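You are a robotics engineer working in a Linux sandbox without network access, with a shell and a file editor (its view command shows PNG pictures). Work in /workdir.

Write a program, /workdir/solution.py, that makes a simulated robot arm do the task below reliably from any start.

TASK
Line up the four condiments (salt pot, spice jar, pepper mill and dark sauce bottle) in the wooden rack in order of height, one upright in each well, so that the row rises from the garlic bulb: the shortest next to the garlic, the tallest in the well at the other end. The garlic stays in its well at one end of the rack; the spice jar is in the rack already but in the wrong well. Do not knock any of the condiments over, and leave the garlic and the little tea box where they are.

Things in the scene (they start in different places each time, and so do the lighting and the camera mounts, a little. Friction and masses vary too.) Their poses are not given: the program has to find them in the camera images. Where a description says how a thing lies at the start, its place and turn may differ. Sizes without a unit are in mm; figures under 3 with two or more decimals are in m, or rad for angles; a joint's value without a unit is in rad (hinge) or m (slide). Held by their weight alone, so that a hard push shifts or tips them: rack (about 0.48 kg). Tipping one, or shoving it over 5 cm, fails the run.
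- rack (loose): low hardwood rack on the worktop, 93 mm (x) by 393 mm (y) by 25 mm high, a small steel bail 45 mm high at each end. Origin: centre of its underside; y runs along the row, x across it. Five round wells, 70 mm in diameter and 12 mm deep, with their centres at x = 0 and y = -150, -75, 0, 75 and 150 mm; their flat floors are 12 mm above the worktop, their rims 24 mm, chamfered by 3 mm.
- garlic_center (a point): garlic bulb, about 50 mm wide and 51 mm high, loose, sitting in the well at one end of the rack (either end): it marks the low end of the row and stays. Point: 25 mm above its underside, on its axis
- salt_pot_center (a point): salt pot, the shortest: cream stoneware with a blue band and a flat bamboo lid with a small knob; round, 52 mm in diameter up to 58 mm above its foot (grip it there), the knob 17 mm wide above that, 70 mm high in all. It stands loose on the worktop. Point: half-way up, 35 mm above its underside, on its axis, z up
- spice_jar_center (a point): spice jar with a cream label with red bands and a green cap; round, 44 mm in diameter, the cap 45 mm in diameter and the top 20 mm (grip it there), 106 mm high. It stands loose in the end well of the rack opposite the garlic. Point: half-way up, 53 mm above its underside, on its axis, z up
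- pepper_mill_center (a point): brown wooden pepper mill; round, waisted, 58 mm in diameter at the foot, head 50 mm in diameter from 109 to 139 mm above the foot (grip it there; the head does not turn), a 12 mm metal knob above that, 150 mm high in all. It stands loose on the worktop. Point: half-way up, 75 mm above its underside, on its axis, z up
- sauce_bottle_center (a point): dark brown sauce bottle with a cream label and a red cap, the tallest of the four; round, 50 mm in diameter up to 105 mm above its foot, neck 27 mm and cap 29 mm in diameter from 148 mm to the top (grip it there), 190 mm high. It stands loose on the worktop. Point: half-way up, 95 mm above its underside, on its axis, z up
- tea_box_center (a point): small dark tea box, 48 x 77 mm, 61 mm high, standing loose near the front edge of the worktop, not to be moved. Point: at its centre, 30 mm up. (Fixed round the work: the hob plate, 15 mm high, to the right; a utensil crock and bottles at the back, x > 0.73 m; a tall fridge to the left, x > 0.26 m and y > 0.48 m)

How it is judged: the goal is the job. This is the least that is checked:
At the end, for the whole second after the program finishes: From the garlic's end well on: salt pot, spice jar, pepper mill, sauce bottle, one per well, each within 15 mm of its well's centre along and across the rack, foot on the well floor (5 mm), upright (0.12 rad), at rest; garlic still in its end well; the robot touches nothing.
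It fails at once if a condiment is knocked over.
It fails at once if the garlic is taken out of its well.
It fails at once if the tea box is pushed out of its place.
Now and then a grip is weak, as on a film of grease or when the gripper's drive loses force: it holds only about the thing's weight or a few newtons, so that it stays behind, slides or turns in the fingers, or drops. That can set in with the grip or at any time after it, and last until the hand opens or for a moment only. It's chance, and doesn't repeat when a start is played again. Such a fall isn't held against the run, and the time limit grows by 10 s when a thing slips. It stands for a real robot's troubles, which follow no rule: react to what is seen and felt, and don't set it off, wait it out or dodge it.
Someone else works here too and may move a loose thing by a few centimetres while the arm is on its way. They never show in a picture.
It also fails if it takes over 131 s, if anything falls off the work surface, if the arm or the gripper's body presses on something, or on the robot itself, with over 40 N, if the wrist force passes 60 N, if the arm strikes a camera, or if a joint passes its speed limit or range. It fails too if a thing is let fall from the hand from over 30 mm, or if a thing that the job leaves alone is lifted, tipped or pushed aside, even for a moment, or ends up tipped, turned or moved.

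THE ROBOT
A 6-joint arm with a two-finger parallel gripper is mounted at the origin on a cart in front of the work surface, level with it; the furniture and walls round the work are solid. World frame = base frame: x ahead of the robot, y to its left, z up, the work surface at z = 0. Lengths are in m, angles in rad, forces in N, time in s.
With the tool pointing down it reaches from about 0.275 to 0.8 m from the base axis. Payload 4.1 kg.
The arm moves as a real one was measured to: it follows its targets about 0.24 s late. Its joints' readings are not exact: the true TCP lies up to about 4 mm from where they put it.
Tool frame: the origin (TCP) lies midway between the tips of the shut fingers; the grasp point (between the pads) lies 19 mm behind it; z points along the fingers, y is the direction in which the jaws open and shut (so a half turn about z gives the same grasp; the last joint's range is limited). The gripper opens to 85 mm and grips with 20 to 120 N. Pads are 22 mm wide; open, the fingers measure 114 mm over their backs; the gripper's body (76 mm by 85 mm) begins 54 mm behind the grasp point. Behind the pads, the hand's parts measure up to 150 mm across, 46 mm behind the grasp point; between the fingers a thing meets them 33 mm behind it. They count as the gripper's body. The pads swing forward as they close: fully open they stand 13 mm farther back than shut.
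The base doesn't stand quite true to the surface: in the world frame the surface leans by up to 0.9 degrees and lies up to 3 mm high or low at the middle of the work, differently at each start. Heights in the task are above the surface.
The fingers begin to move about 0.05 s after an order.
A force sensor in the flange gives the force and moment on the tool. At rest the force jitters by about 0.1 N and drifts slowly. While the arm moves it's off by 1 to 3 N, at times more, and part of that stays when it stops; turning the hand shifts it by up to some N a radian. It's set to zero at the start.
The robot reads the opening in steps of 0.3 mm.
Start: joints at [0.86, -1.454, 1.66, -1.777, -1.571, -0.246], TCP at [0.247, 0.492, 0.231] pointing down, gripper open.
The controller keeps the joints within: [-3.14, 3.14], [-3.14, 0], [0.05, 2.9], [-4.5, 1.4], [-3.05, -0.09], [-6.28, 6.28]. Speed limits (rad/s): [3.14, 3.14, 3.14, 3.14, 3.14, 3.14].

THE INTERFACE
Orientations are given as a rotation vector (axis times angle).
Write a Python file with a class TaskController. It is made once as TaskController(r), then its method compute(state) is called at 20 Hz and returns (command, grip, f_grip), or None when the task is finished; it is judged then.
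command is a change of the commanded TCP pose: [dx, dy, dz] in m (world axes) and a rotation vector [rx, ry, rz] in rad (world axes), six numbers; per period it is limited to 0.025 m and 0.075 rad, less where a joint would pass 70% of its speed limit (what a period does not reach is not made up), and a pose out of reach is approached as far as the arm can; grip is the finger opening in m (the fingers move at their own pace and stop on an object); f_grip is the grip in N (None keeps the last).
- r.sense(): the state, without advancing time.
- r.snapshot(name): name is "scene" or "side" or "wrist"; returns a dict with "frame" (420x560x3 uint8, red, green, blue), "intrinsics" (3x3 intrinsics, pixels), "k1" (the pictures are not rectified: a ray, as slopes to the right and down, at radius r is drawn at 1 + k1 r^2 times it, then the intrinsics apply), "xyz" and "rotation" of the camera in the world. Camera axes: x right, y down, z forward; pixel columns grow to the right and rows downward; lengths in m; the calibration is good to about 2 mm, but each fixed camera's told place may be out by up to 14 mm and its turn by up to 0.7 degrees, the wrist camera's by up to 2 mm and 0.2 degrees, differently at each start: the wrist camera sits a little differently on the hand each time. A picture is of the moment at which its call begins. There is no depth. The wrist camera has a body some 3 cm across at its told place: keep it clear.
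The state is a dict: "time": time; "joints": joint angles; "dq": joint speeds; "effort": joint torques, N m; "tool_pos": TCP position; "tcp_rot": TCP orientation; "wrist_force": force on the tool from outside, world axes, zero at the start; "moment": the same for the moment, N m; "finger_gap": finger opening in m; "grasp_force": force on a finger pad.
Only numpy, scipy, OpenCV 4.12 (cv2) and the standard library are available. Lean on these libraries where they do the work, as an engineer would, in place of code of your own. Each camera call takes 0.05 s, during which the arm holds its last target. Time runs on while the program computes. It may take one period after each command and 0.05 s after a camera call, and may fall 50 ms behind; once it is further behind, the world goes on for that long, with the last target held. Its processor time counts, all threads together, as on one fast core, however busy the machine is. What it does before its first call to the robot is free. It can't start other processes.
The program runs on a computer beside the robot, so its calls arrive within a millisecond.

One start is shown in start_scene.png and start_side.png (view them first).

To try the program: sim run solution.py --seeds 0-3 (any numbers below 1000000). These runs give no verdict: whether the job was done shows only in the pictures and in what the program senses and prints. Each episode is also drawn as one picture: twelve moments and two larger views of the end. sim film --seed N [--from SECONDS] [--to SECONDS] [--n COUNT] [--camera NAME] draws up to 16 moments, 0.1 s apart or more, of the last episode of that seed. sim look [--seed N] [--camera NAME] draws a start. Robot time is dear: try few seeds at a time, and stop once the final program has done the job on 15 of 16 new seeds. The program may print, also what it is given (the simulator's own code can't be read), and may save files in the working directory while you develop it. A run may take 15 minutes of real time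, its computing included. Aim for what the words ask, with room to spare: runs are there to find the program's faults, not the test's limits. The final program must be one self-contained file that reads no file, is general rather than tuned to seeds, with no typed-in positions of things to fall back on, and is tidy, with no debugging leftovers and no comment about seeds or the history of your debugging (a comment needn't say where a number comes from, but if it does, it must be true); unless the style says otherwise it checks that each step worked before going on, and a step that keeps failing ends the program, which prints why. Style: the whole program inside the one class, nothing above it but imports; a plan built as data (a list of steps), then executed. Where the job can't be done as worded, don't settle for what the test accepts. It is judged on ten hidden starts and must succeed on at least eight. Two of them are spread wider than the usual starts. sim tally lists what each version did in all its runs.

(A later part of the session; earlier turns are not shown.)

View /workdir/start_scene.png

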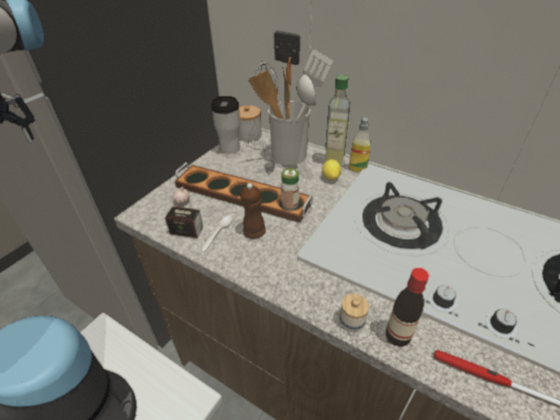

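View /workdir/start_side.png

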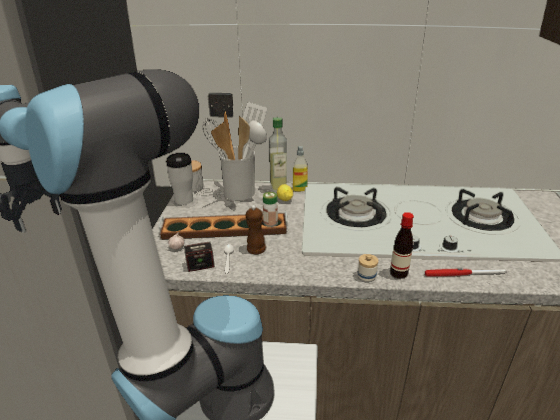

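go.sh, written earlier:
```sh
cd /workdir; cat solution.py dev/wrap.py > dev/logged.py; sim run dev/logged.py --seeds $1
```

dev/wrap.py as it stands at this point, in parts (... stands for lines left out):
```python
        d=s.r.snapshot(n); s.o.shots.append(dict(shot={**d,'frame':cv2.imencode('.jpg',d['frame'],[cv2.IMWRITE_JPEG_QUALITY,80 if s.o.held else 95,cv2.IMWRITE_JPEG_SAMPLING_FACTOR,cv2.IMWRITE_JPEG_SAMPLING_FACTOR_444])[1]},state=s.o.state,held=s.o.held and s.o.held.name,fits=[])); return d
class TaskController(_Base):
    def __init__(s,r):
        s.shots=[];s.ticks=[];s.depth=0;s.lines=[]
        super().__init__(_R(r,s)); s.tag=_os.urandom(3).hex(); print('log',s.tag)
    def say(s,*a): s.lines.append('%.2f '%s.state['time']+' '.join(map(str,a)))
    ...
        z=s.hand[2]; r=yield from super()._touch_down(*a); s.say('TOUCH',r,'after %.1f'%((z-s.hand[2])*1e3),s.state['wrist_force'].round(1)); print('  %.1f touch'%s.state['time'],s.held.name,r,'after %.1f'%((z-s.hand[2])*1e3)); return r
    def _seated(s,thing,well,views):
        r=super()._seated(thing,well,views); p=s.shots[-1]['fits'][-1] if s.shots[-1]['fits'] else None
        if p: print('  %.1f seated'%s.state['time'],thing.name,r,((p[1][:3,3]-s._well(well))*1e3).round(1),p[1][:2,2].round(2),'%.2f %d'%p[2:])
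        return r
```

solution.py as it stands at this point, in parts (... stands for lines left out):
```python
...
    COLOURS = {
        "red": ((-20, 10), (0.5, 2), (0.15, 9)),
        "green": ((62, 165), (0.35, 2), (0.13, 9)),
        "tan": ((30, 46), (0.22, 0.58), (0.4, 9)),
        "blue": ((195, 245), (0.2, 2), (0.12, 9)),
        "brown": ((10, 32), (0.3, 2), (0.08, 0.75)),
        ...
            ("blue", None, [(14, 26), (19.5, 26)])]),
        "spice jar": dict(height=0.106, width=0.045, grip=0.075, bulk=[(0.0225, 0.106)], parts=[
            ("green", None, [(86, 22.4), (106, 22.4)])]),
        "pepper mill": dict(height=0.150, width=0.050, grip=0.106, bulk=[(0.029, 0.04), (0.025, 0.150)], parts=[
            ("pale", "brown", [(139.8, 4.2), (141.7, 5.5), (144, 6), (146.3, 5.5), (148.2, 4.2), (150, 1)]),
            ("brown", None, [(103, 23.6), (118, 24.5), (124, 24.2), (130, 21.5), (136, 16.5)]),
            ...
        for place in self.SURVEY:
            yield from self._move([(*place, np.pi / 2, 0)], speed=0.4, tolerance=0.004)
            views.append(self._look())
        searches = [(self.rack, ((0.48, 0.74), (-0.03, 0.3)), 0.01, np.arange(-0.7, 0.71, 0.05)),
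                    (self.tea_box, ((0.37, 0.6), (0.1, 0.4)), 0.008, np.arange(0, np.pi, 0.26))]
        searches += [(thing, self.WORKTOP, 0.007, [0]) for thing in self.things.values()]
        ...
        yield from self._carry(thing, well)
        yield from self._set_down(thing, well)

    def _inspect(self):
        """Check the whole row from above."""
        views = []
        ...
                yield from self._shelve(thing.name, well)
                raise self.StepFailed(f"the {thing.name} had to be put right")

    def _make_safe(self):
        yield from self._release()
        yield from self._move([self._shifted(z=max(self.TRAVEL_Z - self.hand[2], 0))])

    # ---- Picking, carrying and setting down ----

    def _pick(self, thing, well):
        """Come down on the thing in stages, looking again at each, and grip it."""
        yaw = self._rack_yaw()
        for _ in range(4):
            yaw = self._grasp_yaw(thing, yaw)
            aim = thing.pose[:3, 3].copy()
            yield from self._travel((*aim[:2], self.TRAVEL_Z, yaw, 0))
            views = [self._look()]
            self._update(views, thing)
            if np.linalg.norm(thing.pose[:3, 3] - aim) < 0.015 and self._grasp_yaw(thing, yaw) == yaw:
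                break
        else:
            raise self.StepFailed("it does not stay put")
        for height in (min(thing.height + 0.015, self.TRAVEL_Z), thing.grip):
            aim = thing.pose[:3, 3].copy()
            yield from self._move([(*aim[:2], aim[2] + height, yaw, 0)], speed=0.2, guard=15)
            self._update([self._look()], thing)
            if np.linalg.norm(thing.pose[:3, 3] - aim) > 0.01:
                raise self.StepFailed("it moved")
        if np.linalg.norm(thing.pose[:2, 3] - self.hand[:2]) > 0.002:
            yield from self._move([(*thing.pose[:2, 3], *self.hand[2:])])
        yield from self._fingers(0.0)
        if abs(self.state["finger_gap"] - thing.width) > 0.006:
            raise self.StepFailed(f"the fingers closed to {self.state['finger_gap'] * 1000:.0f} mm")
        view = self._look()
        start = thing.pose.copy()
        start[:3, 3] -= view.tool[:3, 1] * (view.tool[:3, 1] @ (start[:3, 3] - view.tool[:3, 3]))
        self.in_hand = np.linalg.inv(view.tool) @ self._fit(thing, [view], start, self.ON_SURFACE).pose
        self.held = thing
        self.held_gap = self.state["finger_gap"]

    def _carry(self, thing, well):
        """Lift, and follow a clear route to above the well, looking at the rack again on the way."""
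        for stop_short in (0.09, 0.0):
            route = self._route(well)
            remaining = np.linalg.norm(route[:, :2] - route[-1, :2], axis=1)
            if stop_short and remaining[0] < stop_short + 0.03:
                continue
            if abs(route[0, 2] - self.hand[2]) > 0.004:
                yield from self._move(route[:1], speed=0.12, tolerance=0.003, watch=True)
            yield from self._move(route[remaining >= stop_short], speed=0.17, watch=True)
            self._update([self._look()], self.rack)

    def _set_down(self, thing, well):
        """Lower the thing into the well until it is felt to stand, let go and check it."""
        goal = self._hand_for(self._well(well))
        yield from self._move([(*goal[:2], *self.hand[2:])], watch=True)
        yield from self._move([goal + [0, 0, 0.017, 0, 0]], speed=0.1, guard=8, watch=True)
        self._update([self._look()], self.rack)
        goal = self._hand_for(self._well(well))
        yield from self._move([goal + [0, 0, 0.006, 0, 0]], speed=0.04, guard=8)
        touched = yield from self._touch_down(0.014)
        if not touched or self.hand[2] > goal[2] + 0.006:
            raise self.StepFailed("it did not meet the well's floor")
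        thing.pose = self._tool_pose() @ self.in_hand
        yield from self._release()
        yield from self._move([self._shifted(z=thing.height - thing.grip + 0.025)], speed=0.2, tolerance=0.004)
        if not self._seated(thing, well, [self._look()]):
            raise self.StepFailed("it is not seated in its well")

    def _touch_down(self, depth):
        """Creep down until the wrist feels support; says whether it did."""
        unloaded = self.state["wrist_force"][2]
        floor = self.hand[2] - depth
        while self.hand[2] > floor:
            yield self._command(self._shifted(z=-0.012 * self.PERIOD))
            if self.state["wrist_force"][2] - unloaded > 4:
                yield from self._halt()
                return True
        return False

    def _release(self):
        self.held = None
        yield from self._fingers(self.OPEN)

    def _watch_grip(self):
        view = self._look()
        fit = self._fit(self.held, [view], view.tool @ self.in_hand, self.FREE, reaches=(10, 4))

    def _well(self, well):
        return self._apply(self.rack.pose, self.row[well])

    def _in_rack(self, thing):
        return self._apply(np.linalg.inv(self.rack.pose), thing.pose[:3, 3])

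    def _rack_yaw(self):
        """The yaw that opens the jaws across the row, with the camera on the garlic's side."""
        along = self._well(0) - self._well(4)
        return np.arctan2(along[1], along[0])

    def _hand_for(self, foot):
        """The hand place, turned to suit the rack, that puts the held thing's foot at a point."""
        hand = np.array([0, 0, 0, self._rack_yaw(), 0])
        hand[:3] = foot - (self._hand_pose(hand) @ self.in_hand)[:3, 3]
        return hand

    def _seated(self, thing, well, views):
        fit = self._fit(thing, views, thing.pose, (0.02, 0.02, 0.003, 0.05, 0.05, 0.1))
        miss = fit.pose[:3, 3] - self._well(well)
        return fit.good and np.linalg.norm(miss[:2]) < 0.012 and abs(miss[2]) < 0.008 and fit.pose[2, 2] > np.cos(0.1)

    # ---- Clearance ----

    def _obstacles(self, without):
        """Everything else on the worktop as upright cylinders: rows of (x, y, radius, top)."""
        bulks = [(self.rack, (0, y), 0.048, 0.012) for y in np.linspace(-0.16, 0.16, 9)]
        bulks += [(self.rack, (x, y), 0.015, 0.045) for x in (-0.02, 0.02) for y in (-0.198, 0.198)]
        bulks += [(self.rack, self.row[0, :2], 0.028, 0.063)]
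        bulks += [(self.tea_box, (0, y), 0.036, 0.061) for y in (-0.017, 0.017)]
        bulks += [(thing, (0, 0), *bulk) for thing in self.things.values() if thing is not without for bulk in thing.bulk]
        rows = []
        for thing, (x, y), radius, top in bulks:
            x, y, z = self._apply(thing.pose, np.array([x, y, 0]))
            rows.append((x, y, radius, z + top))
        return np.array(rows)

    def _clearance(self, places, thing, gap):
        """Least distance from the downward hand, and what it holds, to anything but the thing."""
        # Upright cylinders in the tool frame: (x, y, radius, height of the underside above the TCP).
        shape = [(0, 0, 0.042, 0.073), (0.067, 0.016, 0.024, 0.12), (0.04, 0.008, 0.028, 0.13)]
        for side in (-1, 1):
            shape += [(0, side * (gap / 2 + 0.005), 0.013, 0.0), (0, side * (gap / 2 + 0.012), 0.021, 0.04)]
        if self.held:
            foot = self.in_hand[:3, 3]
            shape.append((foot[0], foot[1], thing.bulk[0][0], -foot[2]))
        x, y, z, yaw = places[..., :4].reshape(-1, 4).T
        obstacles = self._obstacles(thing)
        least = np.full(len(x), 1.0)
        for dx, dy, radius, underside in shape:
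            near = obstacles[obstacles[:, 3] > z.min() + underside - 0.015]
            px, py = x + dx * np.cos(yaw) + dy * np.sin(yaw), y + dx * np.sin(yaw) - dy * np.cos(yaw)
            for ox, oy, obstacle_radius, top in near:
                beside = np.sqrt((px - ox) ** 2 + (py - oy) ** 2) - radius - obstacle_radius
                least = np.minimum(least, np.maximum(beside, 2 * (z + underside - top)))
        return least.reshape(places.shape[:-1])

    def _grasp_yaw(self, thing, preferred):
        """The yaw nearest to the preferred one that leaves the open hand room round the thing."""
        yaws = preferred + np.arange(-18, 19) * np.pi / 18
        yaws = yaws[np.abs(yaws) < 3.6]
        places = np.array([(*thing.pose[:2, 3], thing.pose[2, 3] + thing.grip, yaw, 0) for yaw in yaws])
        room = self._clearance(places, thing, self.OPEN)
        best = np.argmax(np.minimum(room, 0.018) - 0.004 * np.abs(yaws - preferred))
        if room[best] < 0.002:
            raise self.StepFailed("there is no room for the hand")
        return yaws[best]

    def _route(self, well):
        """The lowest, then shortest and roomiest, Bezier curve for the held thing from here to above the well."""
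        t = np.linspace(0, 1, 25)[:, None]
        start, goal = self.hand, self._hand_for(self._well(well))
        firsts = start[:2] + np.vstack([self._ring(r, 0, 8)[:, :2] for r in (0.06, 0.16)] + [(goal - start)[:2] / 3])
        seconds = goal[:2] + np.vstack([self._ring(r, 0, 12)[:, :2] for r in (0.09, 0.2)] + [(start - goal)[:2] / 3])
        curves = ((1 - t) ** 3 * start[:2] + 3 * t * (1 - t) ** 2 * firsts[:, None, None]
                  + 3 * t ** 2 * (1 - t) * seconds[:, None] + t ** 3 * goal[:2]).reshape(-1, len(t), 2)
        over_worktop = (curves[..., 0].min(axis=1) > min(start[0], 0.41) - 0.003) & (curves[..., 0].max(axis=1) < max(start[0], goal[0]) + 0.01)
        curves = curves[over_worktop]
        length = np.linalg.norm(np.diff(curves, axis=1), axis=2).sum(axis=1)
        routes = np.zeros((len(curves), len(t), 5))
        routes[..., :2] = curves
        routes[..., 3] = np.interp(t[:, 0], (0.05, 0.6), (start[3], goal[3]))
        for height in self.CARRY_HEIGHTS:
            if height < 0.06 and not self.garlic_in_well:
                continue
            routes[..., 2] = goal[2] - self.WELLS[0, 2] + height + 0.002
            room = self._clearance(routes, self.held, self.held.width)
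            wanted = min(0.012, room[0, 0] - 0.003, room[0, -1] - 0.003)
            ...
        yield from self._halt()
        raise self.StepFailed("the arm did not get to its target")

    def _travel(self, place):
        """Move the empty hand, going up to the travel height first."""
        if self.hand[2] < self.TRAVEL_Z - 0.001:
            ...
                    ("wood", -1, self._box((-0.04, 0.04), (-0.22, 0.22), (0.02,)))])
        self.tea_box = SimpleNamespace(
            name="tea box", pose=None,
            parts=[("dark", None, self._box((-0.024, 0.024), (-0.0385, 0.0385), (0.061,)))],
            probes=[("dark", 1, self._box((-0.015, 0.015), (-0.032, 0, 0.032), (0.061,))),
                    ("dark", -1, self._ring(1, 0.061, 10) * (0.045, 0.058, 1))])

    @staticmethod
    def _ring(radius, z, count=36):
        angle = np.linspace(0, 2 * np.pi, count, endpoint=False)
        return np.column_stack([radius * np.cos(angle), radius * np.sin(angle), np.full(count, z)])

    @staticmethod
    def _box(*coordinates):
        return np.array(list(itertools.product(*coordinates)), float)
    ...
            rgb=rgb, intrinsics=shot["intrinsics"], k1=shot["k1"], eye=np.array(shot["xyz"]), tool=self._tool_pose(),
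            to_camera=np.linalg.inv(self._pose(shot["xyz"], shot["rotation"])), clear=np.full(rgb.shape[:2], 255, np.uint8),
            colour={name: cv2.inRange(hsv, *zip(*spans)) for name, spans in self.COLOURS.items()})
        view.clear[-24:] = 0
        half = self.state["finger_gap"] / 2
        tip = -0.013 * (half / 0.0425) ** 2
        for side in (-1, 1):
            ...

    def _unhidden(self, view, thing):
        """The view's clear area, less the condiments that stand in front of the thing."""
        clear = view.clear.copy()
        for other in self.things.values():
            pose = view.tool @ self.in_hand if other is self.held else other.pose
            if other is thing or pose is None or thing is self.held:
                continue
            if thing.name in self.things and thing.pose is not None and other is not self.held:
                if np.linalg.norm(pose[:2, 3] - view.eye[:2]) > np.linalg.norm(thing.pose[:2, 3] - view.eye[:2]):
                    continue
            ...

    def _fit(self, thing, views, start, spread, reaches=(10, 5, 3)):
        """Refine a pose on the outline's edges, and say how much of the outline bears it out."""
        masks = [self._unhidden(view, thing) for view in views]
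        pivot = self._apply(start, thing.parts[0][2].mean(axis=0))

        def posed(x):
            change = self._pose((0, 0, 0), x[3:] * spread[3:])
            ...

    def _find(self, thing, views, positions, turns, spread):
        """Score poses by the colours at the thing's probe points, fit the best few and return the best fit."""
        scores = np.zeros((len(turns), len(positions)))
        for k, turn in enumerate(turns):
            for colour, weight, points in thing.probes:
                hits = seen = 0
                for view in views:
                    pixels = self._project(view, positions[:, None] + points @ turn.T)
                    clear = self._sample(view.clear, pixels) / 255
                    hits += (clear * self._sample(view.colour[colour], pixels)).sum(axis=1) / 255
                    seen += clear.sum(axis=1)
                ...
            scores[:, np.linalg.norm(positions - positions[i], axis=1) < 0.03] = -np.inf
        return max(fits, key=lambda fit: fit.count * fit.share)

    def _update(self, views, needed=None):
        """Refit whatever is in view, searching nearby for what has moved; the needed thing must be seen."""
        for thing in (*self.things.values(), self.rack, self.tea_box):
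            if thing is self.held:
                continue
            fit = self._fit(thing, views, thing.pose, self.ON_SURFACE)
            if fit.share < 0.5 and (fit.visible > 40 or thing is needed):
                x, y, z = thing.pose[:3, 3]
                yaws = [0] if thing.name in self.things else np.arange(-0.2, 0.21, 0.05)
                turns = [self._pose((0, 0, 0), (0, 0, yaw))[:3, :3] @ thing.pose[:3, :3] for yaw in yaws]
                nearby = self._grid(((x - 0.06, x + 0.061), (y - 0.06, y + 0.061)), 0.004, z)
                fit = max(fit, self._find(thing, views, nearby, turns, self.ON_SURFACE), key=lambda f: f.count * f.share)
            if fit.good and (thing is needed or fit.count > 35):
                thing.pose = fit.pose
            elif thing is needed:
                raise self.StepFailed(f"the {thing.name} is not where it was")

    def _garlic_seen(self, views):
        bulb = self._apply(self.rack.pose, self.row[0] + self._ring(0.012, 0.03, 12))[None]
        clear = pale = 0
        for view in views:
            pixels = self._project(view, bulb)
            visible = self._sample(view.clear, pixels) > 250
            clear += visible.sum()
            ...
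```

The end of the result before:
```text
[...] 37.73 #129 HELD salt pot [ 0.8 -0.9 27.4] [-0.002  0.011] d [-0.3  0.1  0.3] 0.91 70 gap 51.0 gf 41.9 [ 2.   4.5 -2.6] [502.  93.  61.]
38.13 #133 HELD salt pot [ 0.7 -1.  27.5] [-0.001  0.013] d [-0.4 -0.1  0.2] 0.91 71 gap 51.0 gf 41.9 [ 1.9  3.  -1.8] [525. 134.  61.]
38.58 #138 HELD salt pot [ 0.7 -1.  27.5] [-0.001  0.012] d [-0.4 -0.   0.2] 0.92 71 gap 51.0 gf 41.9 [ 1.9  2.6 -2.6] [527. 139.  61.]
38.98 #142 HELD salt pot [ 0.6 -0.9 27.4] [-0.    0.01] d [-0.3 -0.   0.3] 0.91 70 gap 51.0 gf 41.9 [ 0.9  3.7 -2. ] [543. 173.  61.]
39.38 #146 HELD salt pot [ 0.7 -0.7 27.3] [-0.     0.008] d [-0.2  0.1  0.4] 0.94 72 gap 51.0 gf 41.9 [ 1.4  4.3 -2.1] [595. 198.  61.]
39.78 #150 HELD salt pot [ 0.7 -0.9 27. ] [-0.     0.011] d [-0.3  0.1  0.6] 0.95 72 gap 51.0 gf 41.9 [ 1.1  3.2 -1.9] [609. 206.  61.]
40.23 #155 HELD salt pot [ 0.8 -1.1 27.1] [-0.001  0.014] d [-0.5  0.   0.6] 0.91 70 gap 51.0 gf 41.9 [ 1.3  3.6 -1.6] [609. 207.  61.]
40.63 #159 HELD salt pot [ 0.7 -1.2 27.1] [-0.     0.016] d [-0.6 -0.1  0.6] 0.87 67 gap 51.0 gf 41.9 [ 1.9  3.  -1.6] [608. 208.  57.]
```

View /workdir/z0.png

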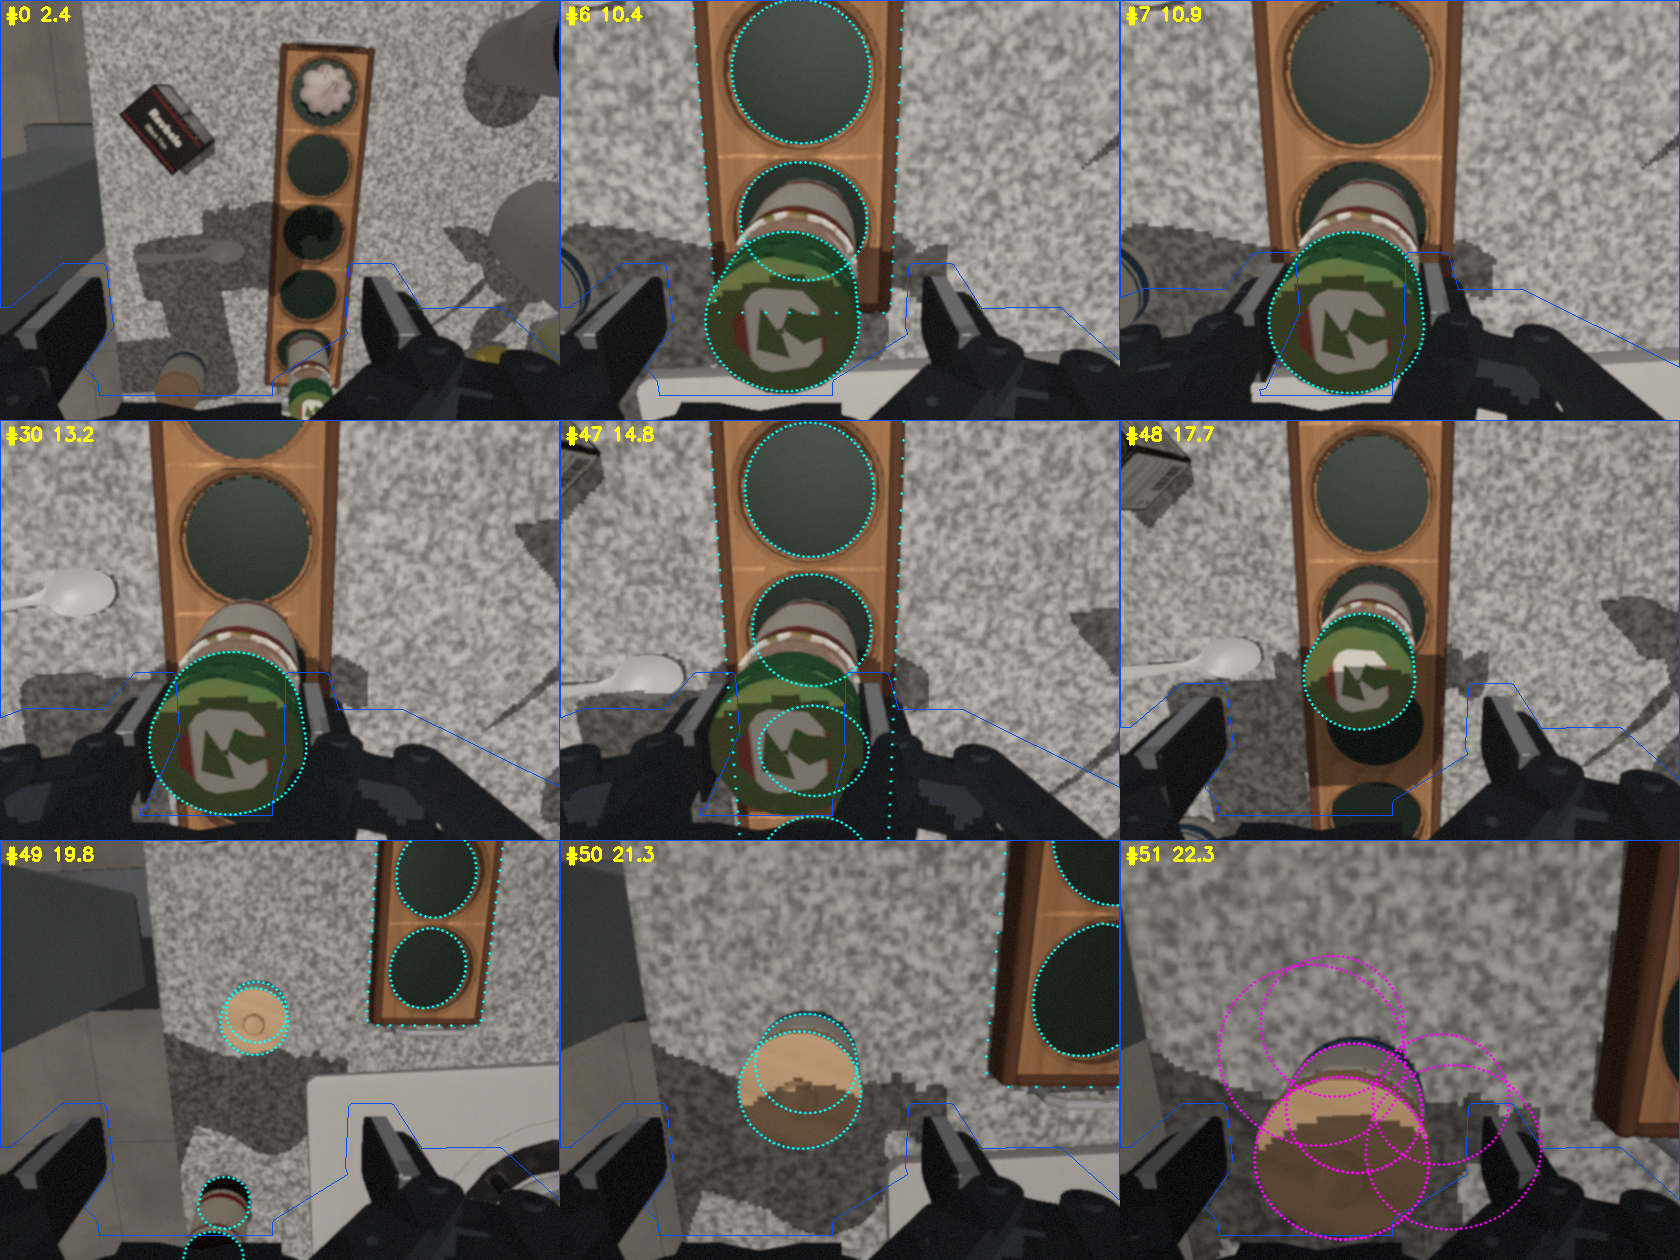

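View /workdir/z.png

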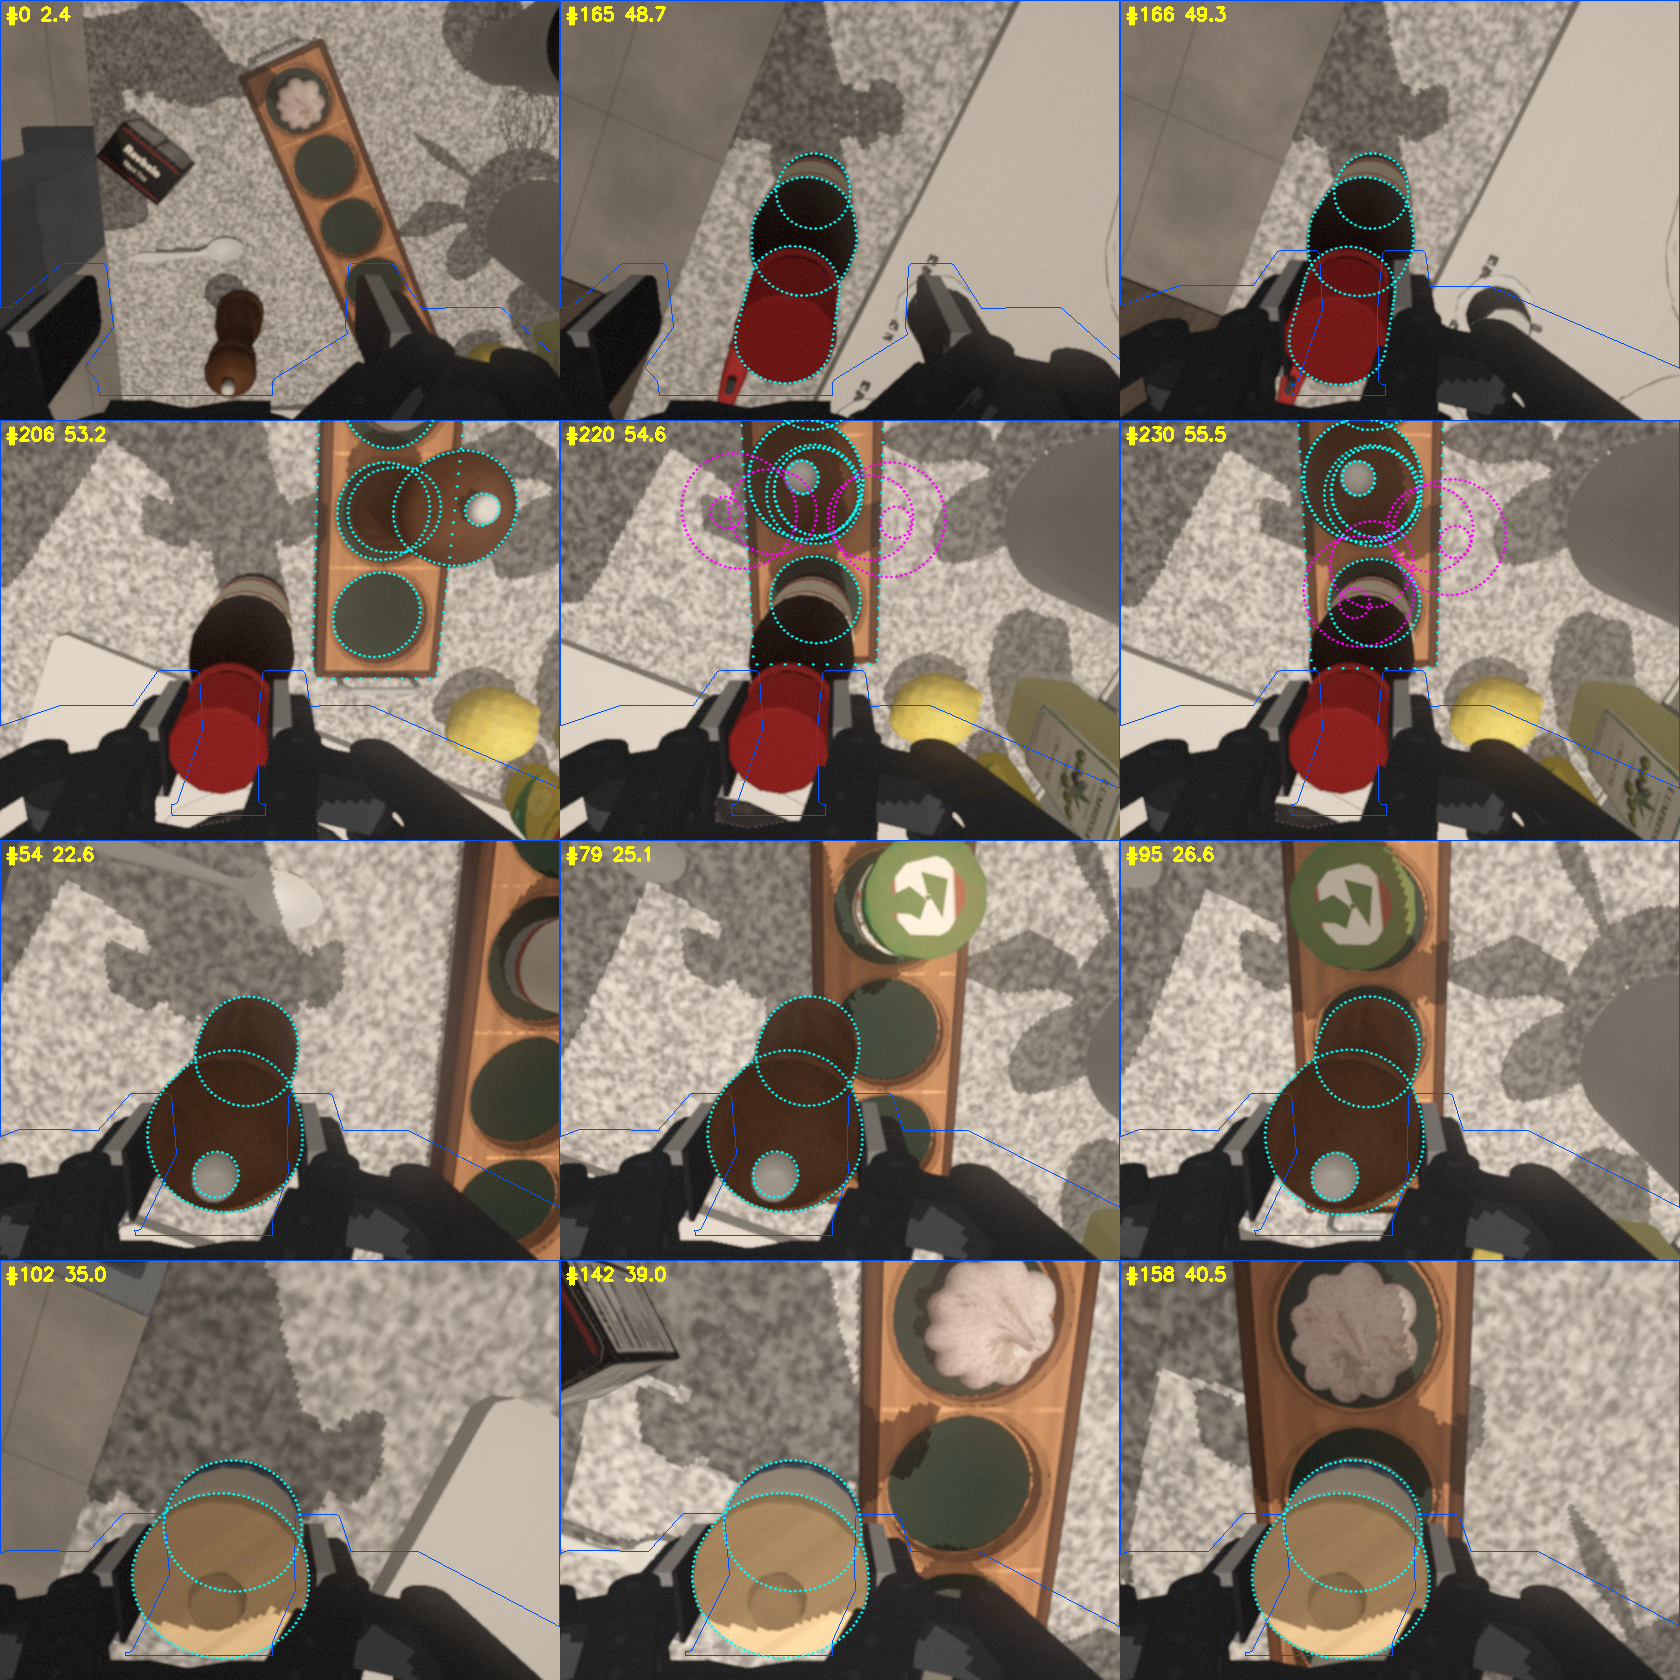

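```bash
cd /workdir; python3 - <<'E'
import re
s=open('solution.py').read()
def rep(a,b):
    global s
    assert s.count(a)==1,(s.count(a),a)
    s=s.replace(a,b)
def block(start,end,new):
    global s
    i=s.index(start); j=s.index(end,i); s=s[:i]+new+s[j:]
rep('"tan": ((30, 46), (0.22, 0.58), (0.4, 9)),','"tan": ((18, 50), (0.18, 0.6), (0.3, 9)),')
rep('''        "pale":''','''        "dim": ((-99, 399), (-1, 2), (-1, 0.45)),
        "pale":''')
rep('''parts=[("dark", None, self._box((-0.024''','''parts=[("dim", None, self._box((-0.024''')
rep('''probes=[("dark", 1, self._box((-0.015''','''probes=[("dim", 1, self._box((-0.015''')
rep('''("dark", -1, self._ring(1''','''("dim", -1, self._ring(1''')
block("        searches = [(self.rack","    def _inspect",'''        for thing in self.everything:
            thing.pose = None
        searches = [(thing, self.WORKTOP, 0.007, [0]) for thing in reversed(self.things.values())]
        searches += [(self.rack, ((0.48, 0.74), (-0.03, 0.3)), 0.01, np.arange(-0.7, 0.71, 0.05)),
                     (self.tea_box, ((0.37, 0.56), (0.1, 0.4)), 0.008, np.arange(0, np.pi, 0.26))]
        for thing, area, step, yaws in searches:
            fit = self._find(thing, views, self._grid(area, step, 0.0), self._turns(yaws), self.FIRST_SIGHT)
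            if not fit.good and thing is not self.tea_box:
                raise self.StepFailed(f"the {thing.name} is not to be seen")
            thing.pose = fit.pose
        jar_end = self._apply(np.linalg.inv(self.rack.pose), self.things["spice jar"].pose[:3, 3])[1]
        self.row = self.WELLS if jar_end > 0 else self.WELLS[::-1]
        garlic_in_well = self._garlic_seen(views)
        if not garlic_in_well:
            print("The garlic is not in its well. It is left alone; the row rises towards the jar's first well.")
        # Things are carried over the height of the garlic and the tea box unless both places are known.
        self.carry_heights = self.CARRY_HEIGHTS[0 if garlic_in_well and fit.good else 1:]

    def _shelve(self, name, well):
        thing = self.things[name]
        view = yield from self._hover(thing)
        if not self._seated(thing, well, [view]):
            yield from self._grasp(thing)
            yield from self._carry(well)
            yield from self._set_down(well)

''')
block("    def _make_safe","    def _well(",'''    def _make_safe(self):
        """After a failed step: stand down what is still held, then clear the worktop with an open hand."""
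        if self.held:
            yield from self._halt()
            try:
                yield from self._put_aside()
            except self.StepFailed as failure:
                print(f"{self.state['time']:.1f} s: while putting it aside: {failure}")
        yield from self._release()
        yield from self._rise()

    # ---- Picking, carrying and setting down ----

    def _hover(self, thing):
        """Get above the thing, turned so that the hand will fit round it; returns the last view."""
        yaw = self._rack_yaw()
        for _ in range(4):
            yaw = self._grasp_yaw(thing, yaw)
            aim = thing.pose[:3, 3].copy()
            yield from self._travel((*aim[:2], self.TRAVEL_Z, yaw, 0))
            view = self._look()
            if thing not in self._update([view], thing):
                yield from self._recover(thing)
            elif np.linalg.norm(thing.pose[:3, 3] - aim) < 0.015 and self._grasp_yaw(thing, yaw) == yaw:
                return view
        raise self.StepFailed("it does not stay put")

    def _recover(self, thing):
        """Search more widely, from two higher viewpoints, for a thing that is not where it was."""
        x, y, _ = thing.pose[:3, 3]
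        views = []
        for offset in (0.03, -0.09):
            yield from self._travel((np.clip(x, 0.42, 0.62), np.clip(y + offset, -0.45, 0.25), 0.34, np.pi / 2, 0))
            views.append(self._look())
        self._update(views)
        area = self._grid(((x - 0.2, x + 0.2), (y - 0.2, y + 0.2)), 0.007, self.rack.pose[2, 3] + 0.006)
        fit = self._find(thing, views, area, self._turns([0]), self.FIRST_SIGHT)
        if not fit.good:
            raise self.StepFailed(f"the {thing.name} is not to be seen standing")
        thing.pose = fit.pose

    def _grasp(self, thing):
        """Come down on the thing in stages, looking again at each, and grip it."""
        for height in (thing.height + 0.015, thing.grip):
            aim = thing.pose[:3, 3].copy()
            yield from self._move([(*aim[:2], aim[2] + height, *self.hand[3:])], speed=0.2, guard=15)
            if thing not in self._update([self._look()], thing) or np.linalg.norm(thing.pose[:3, 3] - aim) > 0.01:
                raise self.StepFailed("it is no longer under the hand")
        if np.linalg.norm(thing.pose[:2, 3] - self.hand[:2]) > 0.002:
            yield from self._move([(*thing.pose[:2, 3], *self.hand[2:])])
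        yield from self._fingers(0.0)
        if abs(self.state["finger_gap"] - thing.width) > 0.005:
            raise self.StepFailed(f"the fingers closed to {self.state['finger_gap'] * 1000:.0f} mm")
        self.held, self.picked_at = thing, thing.pose[:3, 3].copy()
        self.in_hand = np.linalg.inv(self._tool_pose()) @ thing.pose
        if not self._measure_in_hand():
            raise self.StepFailed("it is not to be seen in the hand")

    def _carry(self, well):
        """Lift, and follow a clear route to above the well, looking at the rack again on the way."""
        for stop_short in (0.09, 0.0):
            route = self._route(self._well(well))
            remaining = np.linalg.norm(route[:, :2] - route[-1, :2], axis=1)
            if stop_short and remaining[0] < stop_short + 0.03:
                continue
            if abs(route[0, 2] - self.hand[2]) > 0.004:
                yield from self._move(route[:1], speed=0.08, tolerance=0.003, watch=True)
            yield from self._move(route[remaining >= stop_short], speed=0.15, guard=12, watch=True)
            self._sight_rack()

    def _set_down(self, well):
        """Lower the held thing into the well until it is felt to stand, let go and check it."""
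        thing = self.held
        goal = self._hand_for(self._well(well), self._rack_yaw())
        if np.linalg.norm(goal[:2] - self.hand[:2]) > 0.002:
            yield from self._move([(*goal[:2], *self.hand[2:])], speed=0.1, guard=12, watch=True)
        yield from self._move([goal + [0, 0, 0.019, 0, 0]], speed=0.1, guard=12, watch=True)
        self._sight_rack()
        if not (yield from self._stand_on(self._well(well), self._rack_yaw())):
            raise self.StepFailed("it met something above the well's floor")
        yield from self._release()
        yield from self._move([self._shifted(z=thing.height - thing.grip + 0.025)], speed=0.2, tolerance=0.004)
        if not self._seated(thing, well, [self._look()]):
            raise self.StepFailed("it is not seated in its well")

    def _stand_on(self, spot, yaw):
        """Lower the held thing's foot to a spot, creeping until it is felt; false if it stops high."""
        goal = self._hand_for(spot, yaw)
        start = np.r_[goal[:2], min(goal[2] + 0.011, max(goal[2], self.hand[2])), goal[3:]]
        unloaded = self.state["wrist_force"][2]
        try:
            yield from self._move([start], speed=0.06, guard=8)
        except self.StepFailed:
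            return False
        while self.hand[2] > goal[2] - 0.007 and self.state["wrist_force"][2] - unloaded < 5:
            yield self._command(self._shifted(z=-0.014 * self.PERIOD))
        yield from self._halt()
        self._measure_in_hand()
        return self.held.pose[2, 3] < spot[2] + 0.0085

    def _put_aside(self):
        """Stand a thing that is badly held on the nearest free, level spot, so that it can be gripped anew."""
        thing, tried = self.held, []
        while len(tried) < 3 and self._measure_in_hand():
            foot = thing.pose[:3, 3]
            spot = self._free_spot(foot, tried)
            goal = self._hand_for(spot, self.hand[3])
            if np.linalg.norm(spot[:2] - foot[:2]) > 0.006:
                clear = self._hand_for(np.r_[foot[:2], self.rack.pose[2, 3] + self.CARRY_HEIGHTS[0]], self.hand[3])
                yield from self._move([clear], speed=0.1, tolerance=0.003)
                yield from self._move([(*goal[:2], *clear[2:])], speed=0.1, guard=12)
                if not self._measure_in_hand():
                    return
            if (yield from self._stand_on(spot, self.hand[3])):
                return
            tried.append(spot)

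    def _free_spot(self, foot, tried):
        """The nearest empty well or bare place on the worktop that leaves the hand room."""
        others = np.array([thing.pose[:2, 3] for thing in self.things.values() if thing is not self.held])
        wells = [spot for spot in map(self._well, range(1, 5)) if np.linalg.norm(others - spot[:2], axis=1).min() > 0.05]
        level = self.picked_at[2] if self.picked_at[2] < self.rack.pose[2, 3] + 0.008 else self.rack.pose[2, 3]
        bare = self._grid(((-0.15, 0.151), (-0.15, 0.151)), 0.01, level) + [*foot[:2], 0]
        bare = bare[(bare[:, 0] > min(self.picked_at[0] - 0.005, 0.39)) & (bare[:, 0] < 0.7)]
        yaw = self.hand[3]
        offset = self._hand_for(np.zeros(3), yaw)
        bare = bare[self._clearance(np.pad(bare, ((0, 0), (0, 2))) + offset, self.held, self.OPEN) > 0.003]
        spots = np.vstack([*wells, bare])
        cost = np.linalg.norm(spots[:, :2] - foot[:2], axis=1)
        cost[:len(wells)] -= 0.015
        for spot in tried:
            cost += np.linalg.norm(spots - spot, axis=1) < 0.05
        return spots[cost.argmin()]

    def _release(self):
        self.held = None
        yield from self._fingers(self.OPEN)

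    def _sight_rack(self):
        if self.rack not in self._update([self._look()], self.rack):
            raise self.StepFailed("the rack is not to be seen")

    def _measure_in_hand(self):
        """Find how the held thing sits in the fingers, even if it has slid or turned; false if it is gone."""
        thing, view = self.held, self._look()
        fit = self._fit(thing, [view], view.tool @ self.in_hand, self.FREE)
        if fit.share < 0.6:
            pivot = np.array([0, 0, -0.02])
            for slide, turn in itertools.product((0.0, 0.015, 0.03), (0.0, -0.25, 0.25)):
                change = self._pose(pivot, (0, turn, 0)) @ self._pose([0, 0, slide] - pivot, (0, 0, 0))
                other = self._fit(thing, [view], view.tool @ change @ self.in_hand, self.FREE, reaches=(16, 8, 3))
                fit = max(fit, other, key=lambda f: f.share)
        if fit.good:
            self.in_hand = np.linalg.inv(view.tool) @ fit.pose
        thing.pose = view.tool @ self.in_hand
        return fit.good and self.state["finger_gap"] > 0.6 * thing.width

    def _watch_grip(self):
        """Fail the step as soon as the held thing is seen or felt to move in the fingers."""
        thing, view = self.held, self._look()
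        expected = thing.pose = view.tool @ self.in_hand
        fit = self._fit(thing, [view], expected, self.FREE, reaches=(10, 4))
        moved = np.linalg.norm(fit.pose[:3, 3] - expected[:3, 3])
        if moved > 0.005 or not fit.good or abs(self.state["finger_gap"] - thing.width) > 0.006:
            raise self.StepFailed("it slipped in the fingers")

''')
block("    def _in_rack","    def _rack_yaw","")
block("    def _hand_for","    def _seated",'''    def _hand_for(self, foot, yaw):
        """The hand place, at a given yaw, that holds the thing upright with its foot at a point."""
        lean = np.arctan2(self.in_hand[0, 2], -self.in_hand[2, 2])
        hand = np.array([0, 0, 0, yaw, lean if abs(lean) > 0.05 else 0])
        hand[:3] = foot - (self._hand_pose(hand) @ self.in_hand)[:3, 3]
        return hand

''')
rep('''        fit = self._fit(thing, views, thing.pose, (0.02, 0.02, 0.003, 0.05, 0.05, 0.1))
        miss = fit.pose[:3, 3] - self._well(well)
        return fit.good and np.linalg.norm(miss[:2]) < 0.012 and abs(miss[2]) < 0.008 and fit.pose[2, 2] > np.cos(0.1)
''','''        """Whether the thing is seen upright on the floor of the well."""
        fit = self._fit(thing, views, thing.pose, (0.02, 0.02, 0.003, 0.05, 0.05, 0.1))
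        miss = fit.pose[:3, 3] - self._well(well)
        seated = fit.good and np.linalg.norm(miss[:2]) < 0.012 and abs(miss[2]) < 0.009 and fit.pose[2, 2] > np.cos(0.1)
        if seated:
            thing.pose = self._pose((*fit.pose[:2, 3], self._well(well)[2]), (0, 0, 0))
        return seated
''')
rep("def _route(self, well):","def _route(self, spot):")
rep("from here to above the well.","from here to above a well.")
rep("self._hand_for(self._well(well))\n        firsts","self._hand_for(spot, self._rack_yaw())\n        firsts")
rep('''        for height in self.CARRY_HEIGHTS:
            if height < 0.06 and not self.garlic_in_well:
                continue
''','''        routes[..., 4] = goal[4]
        for height in self.carry_heights:
''')
rep("width=0.050, grip=0.106","width=0.048, grip=0.107")
block("    def _travel","    def _halt",'''    def _rise(self):
        if self.hand[2] < self.TRAVEL_Z - 0.001:
            yield from self._move([self._shifted(z=self.TRAVEL_Z - self.hand[2])], speed=0.35, tolerance=0.015)

    def _travel(self, place):
        """Move the empty hand, going up to the travel height first."""
        yield from self._rise()
        yield from self._move([place], speed=0.38, tolerance=0.002)

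''')
rep('''    @staticmethod
    def _ring(''','''    def _turns(self, yaws):
        return [self._pose((0, 0, 0), (0, 0, yaw))[:3, :3] for yaw in yaws]

    @staticmethod
    def _ring(''')
rep('''(0.045, 0.058, 1))])
''','''(0.045, 0.058, 1))])
        self.everything = [*self.things.values(), self.rack, self.tea_box]
''')
rep('''        view.clear[-24:] = 0
''','''        view.clear[-18:] = 0
''')
rep('''        view.clear[-18:] = 0
''','''        view.clear[-18:] = 0
        view.framed = view.clear.copy()
''')
rep('''        clear = view.clear.copy()
        for other in self.things.values():
            pose = view.tool @ self.in_hand if other is self.held else other.pose
            if other is thing or pose is None or thing is self.held:
                continue
''','''        if thing is self.held:
            return view.framed
        clear = view.clear.copy()
        for other in self.things.values():
            pose = view.tool @ self.in_hand if other is self.held else other.pose
            if other is thing or pose is None:
                continue
''')
rep('''        scores = np.zeros((len(turns), len(positions)))
''','''        masks = [self._unhidden(view, thing) for view in views]
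        scores = np.zeros((len(turns), len(positions)))
''')
rep('''                for view in views:
                    pixels = self._project(view, positions[:, None] + points @ turn.T)
                    clear = self._sample(view.clear, pixels) / 255''','''                for view, mask in zip(views, masks):
                    pixels = self._project(view, positions[:, None] + points @ turn.T)
                    clear = self._sample(mask, pixels) / 255''')
block("    def _update","    def _garlic_seen",'''    def _update(self, views, needed=None):
        """Refit whatever is in view, searching nearby for what has moved; returns the things seen."""
        seen = []
        for thing in self.everything:
            if thing is self.held:
                continue
            fit = self._fit(thing, views, thing.pose, self.ON_SURFACE)
            if fit.share < 0.6 and (fit.visible > 40 or thing is needed):
                x, y, z = thing.pose[:3, 3]
                yaws = [0] if thing.name in self.things else np.arange(-0.2, 0.21, 0.05)
                turns = [turn @ thing.pose[:3, :3] for turn in self._turns(yaws)]
                nearby = self._grid(((x - 0.06, x + 0.061), (y - 0.06, y + 0.061)), 0.004, z)
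                fit = max(fit, self._find(thing, views, nearby, turns, self.ON_SURFACE), key=lambda f: f.count * f.share)
            if fit.good and (thing is needed or fit.count > 30):
                thing.pose = fit.pose
                seen.append(thing)
        return seen

''')
s=s.replace("thing not in self._update","thing.name not in self._update").replace("self.rack not in self._update","self.rack.name not in self._update").replace("seen.append(thing)","seen.append(thing.name)").replace("returns the things seen","returns the names of those seen")
open('solution.py','w').write(s)
s=open('dev/wrap.py').read()
block("    def _touch_down","    def _seated",'''    def _stand_on(s,spot,yaw):
        g=s._hand_for(spot,yaw); r=yield from super()._stand_on(spot,yaw); m='stand %s %s hand %+.1f foot %+.1f'%(s.held.name,r,(s.hand[2]-g[2])*1e3,(s.held.pose[2,3]-spot[2])*1e3); s.say(m,spot,s.state['wrist_force'].round(1)); print('  %.1f'%s.state['time'],m); return r
''')
rep("        if p: print","        if p and np.linalg.norm(p[1][:3,3]-s._well(well))<.04: print")
rep("s.shots=[];","np.set_printoptions(suppress=True,precision=3);s.shots=[];")
open('dev/wrap.py','w').write(s)
E
rm dev/logs/*; bash dev/go.sh 0,1,3,5 || true
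```

```text
seed 0: ran (75.72 s, 1.52 s of it while the program computed)
  peaks (forces smoothed over 0.04 s; joint_speed as a share of its limit): {'wrist_N': 18.88, 'joint_speed': 0.35}
  printed:
    log 72b57a
      16.3 stand spice jar True hand +1.8 foot +2.6
      17.7 seated spice jar True [-1.2 -0.   3. ] [ 0.01 -0.02] 1.00 71
      29.4 stand salt pot True hand +2.4 foot +2.1
      30.7 seated salt pot True [-0.  -0.9  2.3] [0. 0.] 0.87 83
      42.7 stand sauce bottle True hand +1.4 foot +1.2
      44.2 seated sauce bottle True [-0.6 -1.2  1.6] [0. 0.] 0.84 81
      56.8 stand pepper mill True hand +3.2 foot +4.0
      58.1 seated pepper mill True [0.7 0.1 5.2] [ 0.   -0.02] 0.65 73
      60.9 seated salt pot False [ 0.1 -0.7  0.6] [0. 0.] 0.47 17
      62.4 seated salt pot True [ 0.1 -0.4  1.4] [-0.01 -0.03] 0.63 33
    62.4 s: inspect, attempt 1: the salt pot had to be put right
      64.9 seated salt pot False [ 0.1 -0.5  0.2] [0. 0.] 0.47 17
      66.4 seated salt pot True [ 1.  -0.4  0.7] [-0.02 -0.03] 0.60 31
    66.4 s: inspect, attempt 2: the salt pot had to be put right
      68.8 seated salt pot False [ 0.1 -0.6  0.2] [0. 0.] 0.47 17
      70.2 seated salt pot True [ 0.3 -0.4  0.7] [-0.01 -0.03] 0.62 32
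    70.2 s: inspect, attempt 3: the salt pot had to be put right
      72.6 seated salt pot False [ 0.1 -0.6  0.2] [0. 0.] 0.47 17
      74.0 seated salt pot True [ 0.3 -0.1  1. ] [-0.   -0.04] 0.62 32
    74.0 s: inspect, attempt 4: the salt pot had to be put right
    Stopped: 'inspect' keeps failing.
seed 1: ran (84.7 s, 2.15 s of it while the program computed)
  peaks (forces smoothed over 0.04 s; joint_speed as a share of its limit): {'wrist_N': 15.43, 'joint_speed': 0.35}
  printed:
    log 08b077
      17.7 stand spice jar True hand +1.6 foot +1.6
      19.1 seated spice jar True [ 0.1 -0.   2.4] [ 0.   -0.02] 0.99 71
      30.0 stand pepper mill True hand +3.5 foot +4.6
      31.3 seated pepper mill True [0.3 0.3 5.9] [0.   0.02] 0.76 85
      45.0 stand salt pot True hand +2.3 foot +2.6
      46.4 seated salt pot True [0.4 0.9 4.3] [ 0.   -0.01] 0.56 54
      60.6 stand sauce bottle True hand +1.6 foot +1.1
      62.1 seated sauce bottle True [-0.7 -0.6  2.4] [0.01 0.01] 0.85 84
      65.0 seated salt pot False [-0.4  1.8  0.1] [0. 0.] 0.03 1
      66.5 seated salt pot True [ 1.  -0.9  0.7] [-0.  0.] 0.41 18
    66.5 s: inspect, attempt 1: the salt pot had to be put right
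      69.0 seated salt pot False [ 8.3 -8.5  0.1] [-0.  0.] 0.06 2
    72.6 s: inspect, attempt 2: the salt pot is not to be seen standing
      75.3 seated salt pot False [ 0.3 -0.8  0. ] [0. 0.] 0.00 0
      76.8 seated salt pot True [ 1.4 -0.8  0.6] [-0.  0.] 0.42 18
    76.8 s: inspect, attempt 3: the salt pot had to be put right
      79.2 seated salt pot False [ 0.6 -0.5  0. ] [0. 0.] 0.00 0
    82.9 s: inspect, attempt 4: the salt pot is not to be seen standing
    Stopped: 'inspect' keeps failing.
seed 3: ran (64.33 s, 1.58 s of it while the program computed)
  peaks (forces smoothed over 0.04 s; joint_speed as a share of its limit): {'wrist_N': 13.76, 'joint_speed': 0.35}; upsets: ['salt_pot was moved 25 mm at 31.7 s']
  printed:
    log e8565b
      16.8 stand spice jar True hand +1.5 foot +2.1
      18.1 seated spice jar True [-0.9 -1.5  1.7] [-0.01 -0.02] 1.00 70
      28.7 stand sauce bottle True hand +2.0 foot +2.0
      30.2 seated sauce bottle True [-0.3 -1.   1.6] [-0.02  0.  ] 0.79 76
      42.2 stand pepper mill True hand +3.5 foot +4.7
      43.5 seated pepper mill True [-0.1  0.5  5.7] [-0.02  0.02] 0.69 77
      58.5 stand salt pot True hand +2.2 foot +2.9
      59.8 seated salt pot True [0.2 1.  3.3] [-0.01 -0.02] 0.89 85
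      62.8 seated salt pot True [-0.7 -0.1  1.1] [0. 0.] 0.92 33
      62.8 seated spice jar True [-1.4 -3.1  1.1] [-0.01 -0.01] 0.98 45
      62.8 seated pepper mill True [-0.   0.3  2.7] [-0.01  0.01] 0.61 77
      62.8 seated sauce bottle True [-1.2 -1.7  1.1] [-0.01  0.01] 0.82 63
    The condiments stand in the rack in order of height.
seed 5: ran (106.77 s, 2.82 s of it while the program computed)
  peaks (forces smoothed over 0.04 s; joint_speed as a share of its limit): {'wrist_N': 16.31, 'joint_speed': 0.54}
  printed:
    log 4f3242
    14.4 s: shelve spice jar 2, attempt 1: it slipped in the fingers
      17.7 stand spice jar True hand +5.0 foot +5.0
      29.1 stand spice jar True hand +1.9 foot +1.7
      30.5 seated spice jar True [0.6 0.3 1.9] [0.01 0.  ] 1.00 69
      42.6 stand sauce bottle True hand +2.6 foot +3.4
      44.1 seated sauce bottle True [0.6 0.4 5.4] [-0.   -0.02] 0.87 84
      57.0 stand salt pot True hand +2.2 foot +2.2
      58.3 seated salt pot True [0.8 1.4 2.3] [-0.   -0.03] 0.71 67
      72.1 stand pepper mill True hand +4.2 foot +4.9
      73.4 seated pepper mill True [ 0.1 -0.8  6. ] [-0.02 -0.02] 0.65 72
      76.3 seated salt pot False [ 0.7 -0.3  0.1] [0. 0.] 0.39 14
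      85.5 seated salt pot True [0.7 0.5 2.4] [ 0. -0.] 0.44 19
    85.5 s: inspect, attempt 1: the salt pot had to be put right
      88.0 seated salt pot False [ 0.5 -0.2  0. ] [0. 0.] 0.39 14
    94.6 s: inspect, attempt 2: the salt pot is not to be seen standing
      99.5 seated salt pot False [ 0.3 -0.2  0.5] [0. 0.] 0.44 16
      101.0 seated salt pot True [0.6 1.  1.3] [-0. -0.] 0.47 20
    101.0 s: inspect, attempt 3: the salt pot had to be put right
      103.5 seated salt pot False [ 0.4 -0.2  0. ] [0. 0.] 0.39 14
      105.1 seated salt pot True [0.8 1.  1.2] [-0. -0.] 0.44 19
    105.1 s: inspect, attempt 4: the salt pot had to be put right
    Stopped: 'inspect' keeps failing.
seed 0 drawn, picture: /workdir/pics/film_15_0.png
seed 1 drawn, picture: /workdir/pics/film_15_1.png
seed 3 drawn, picture: /workdir/pics/film_15_3.png
seed 5 drawn, picture: /workdir/pics/film_15_5.png
4 run
```

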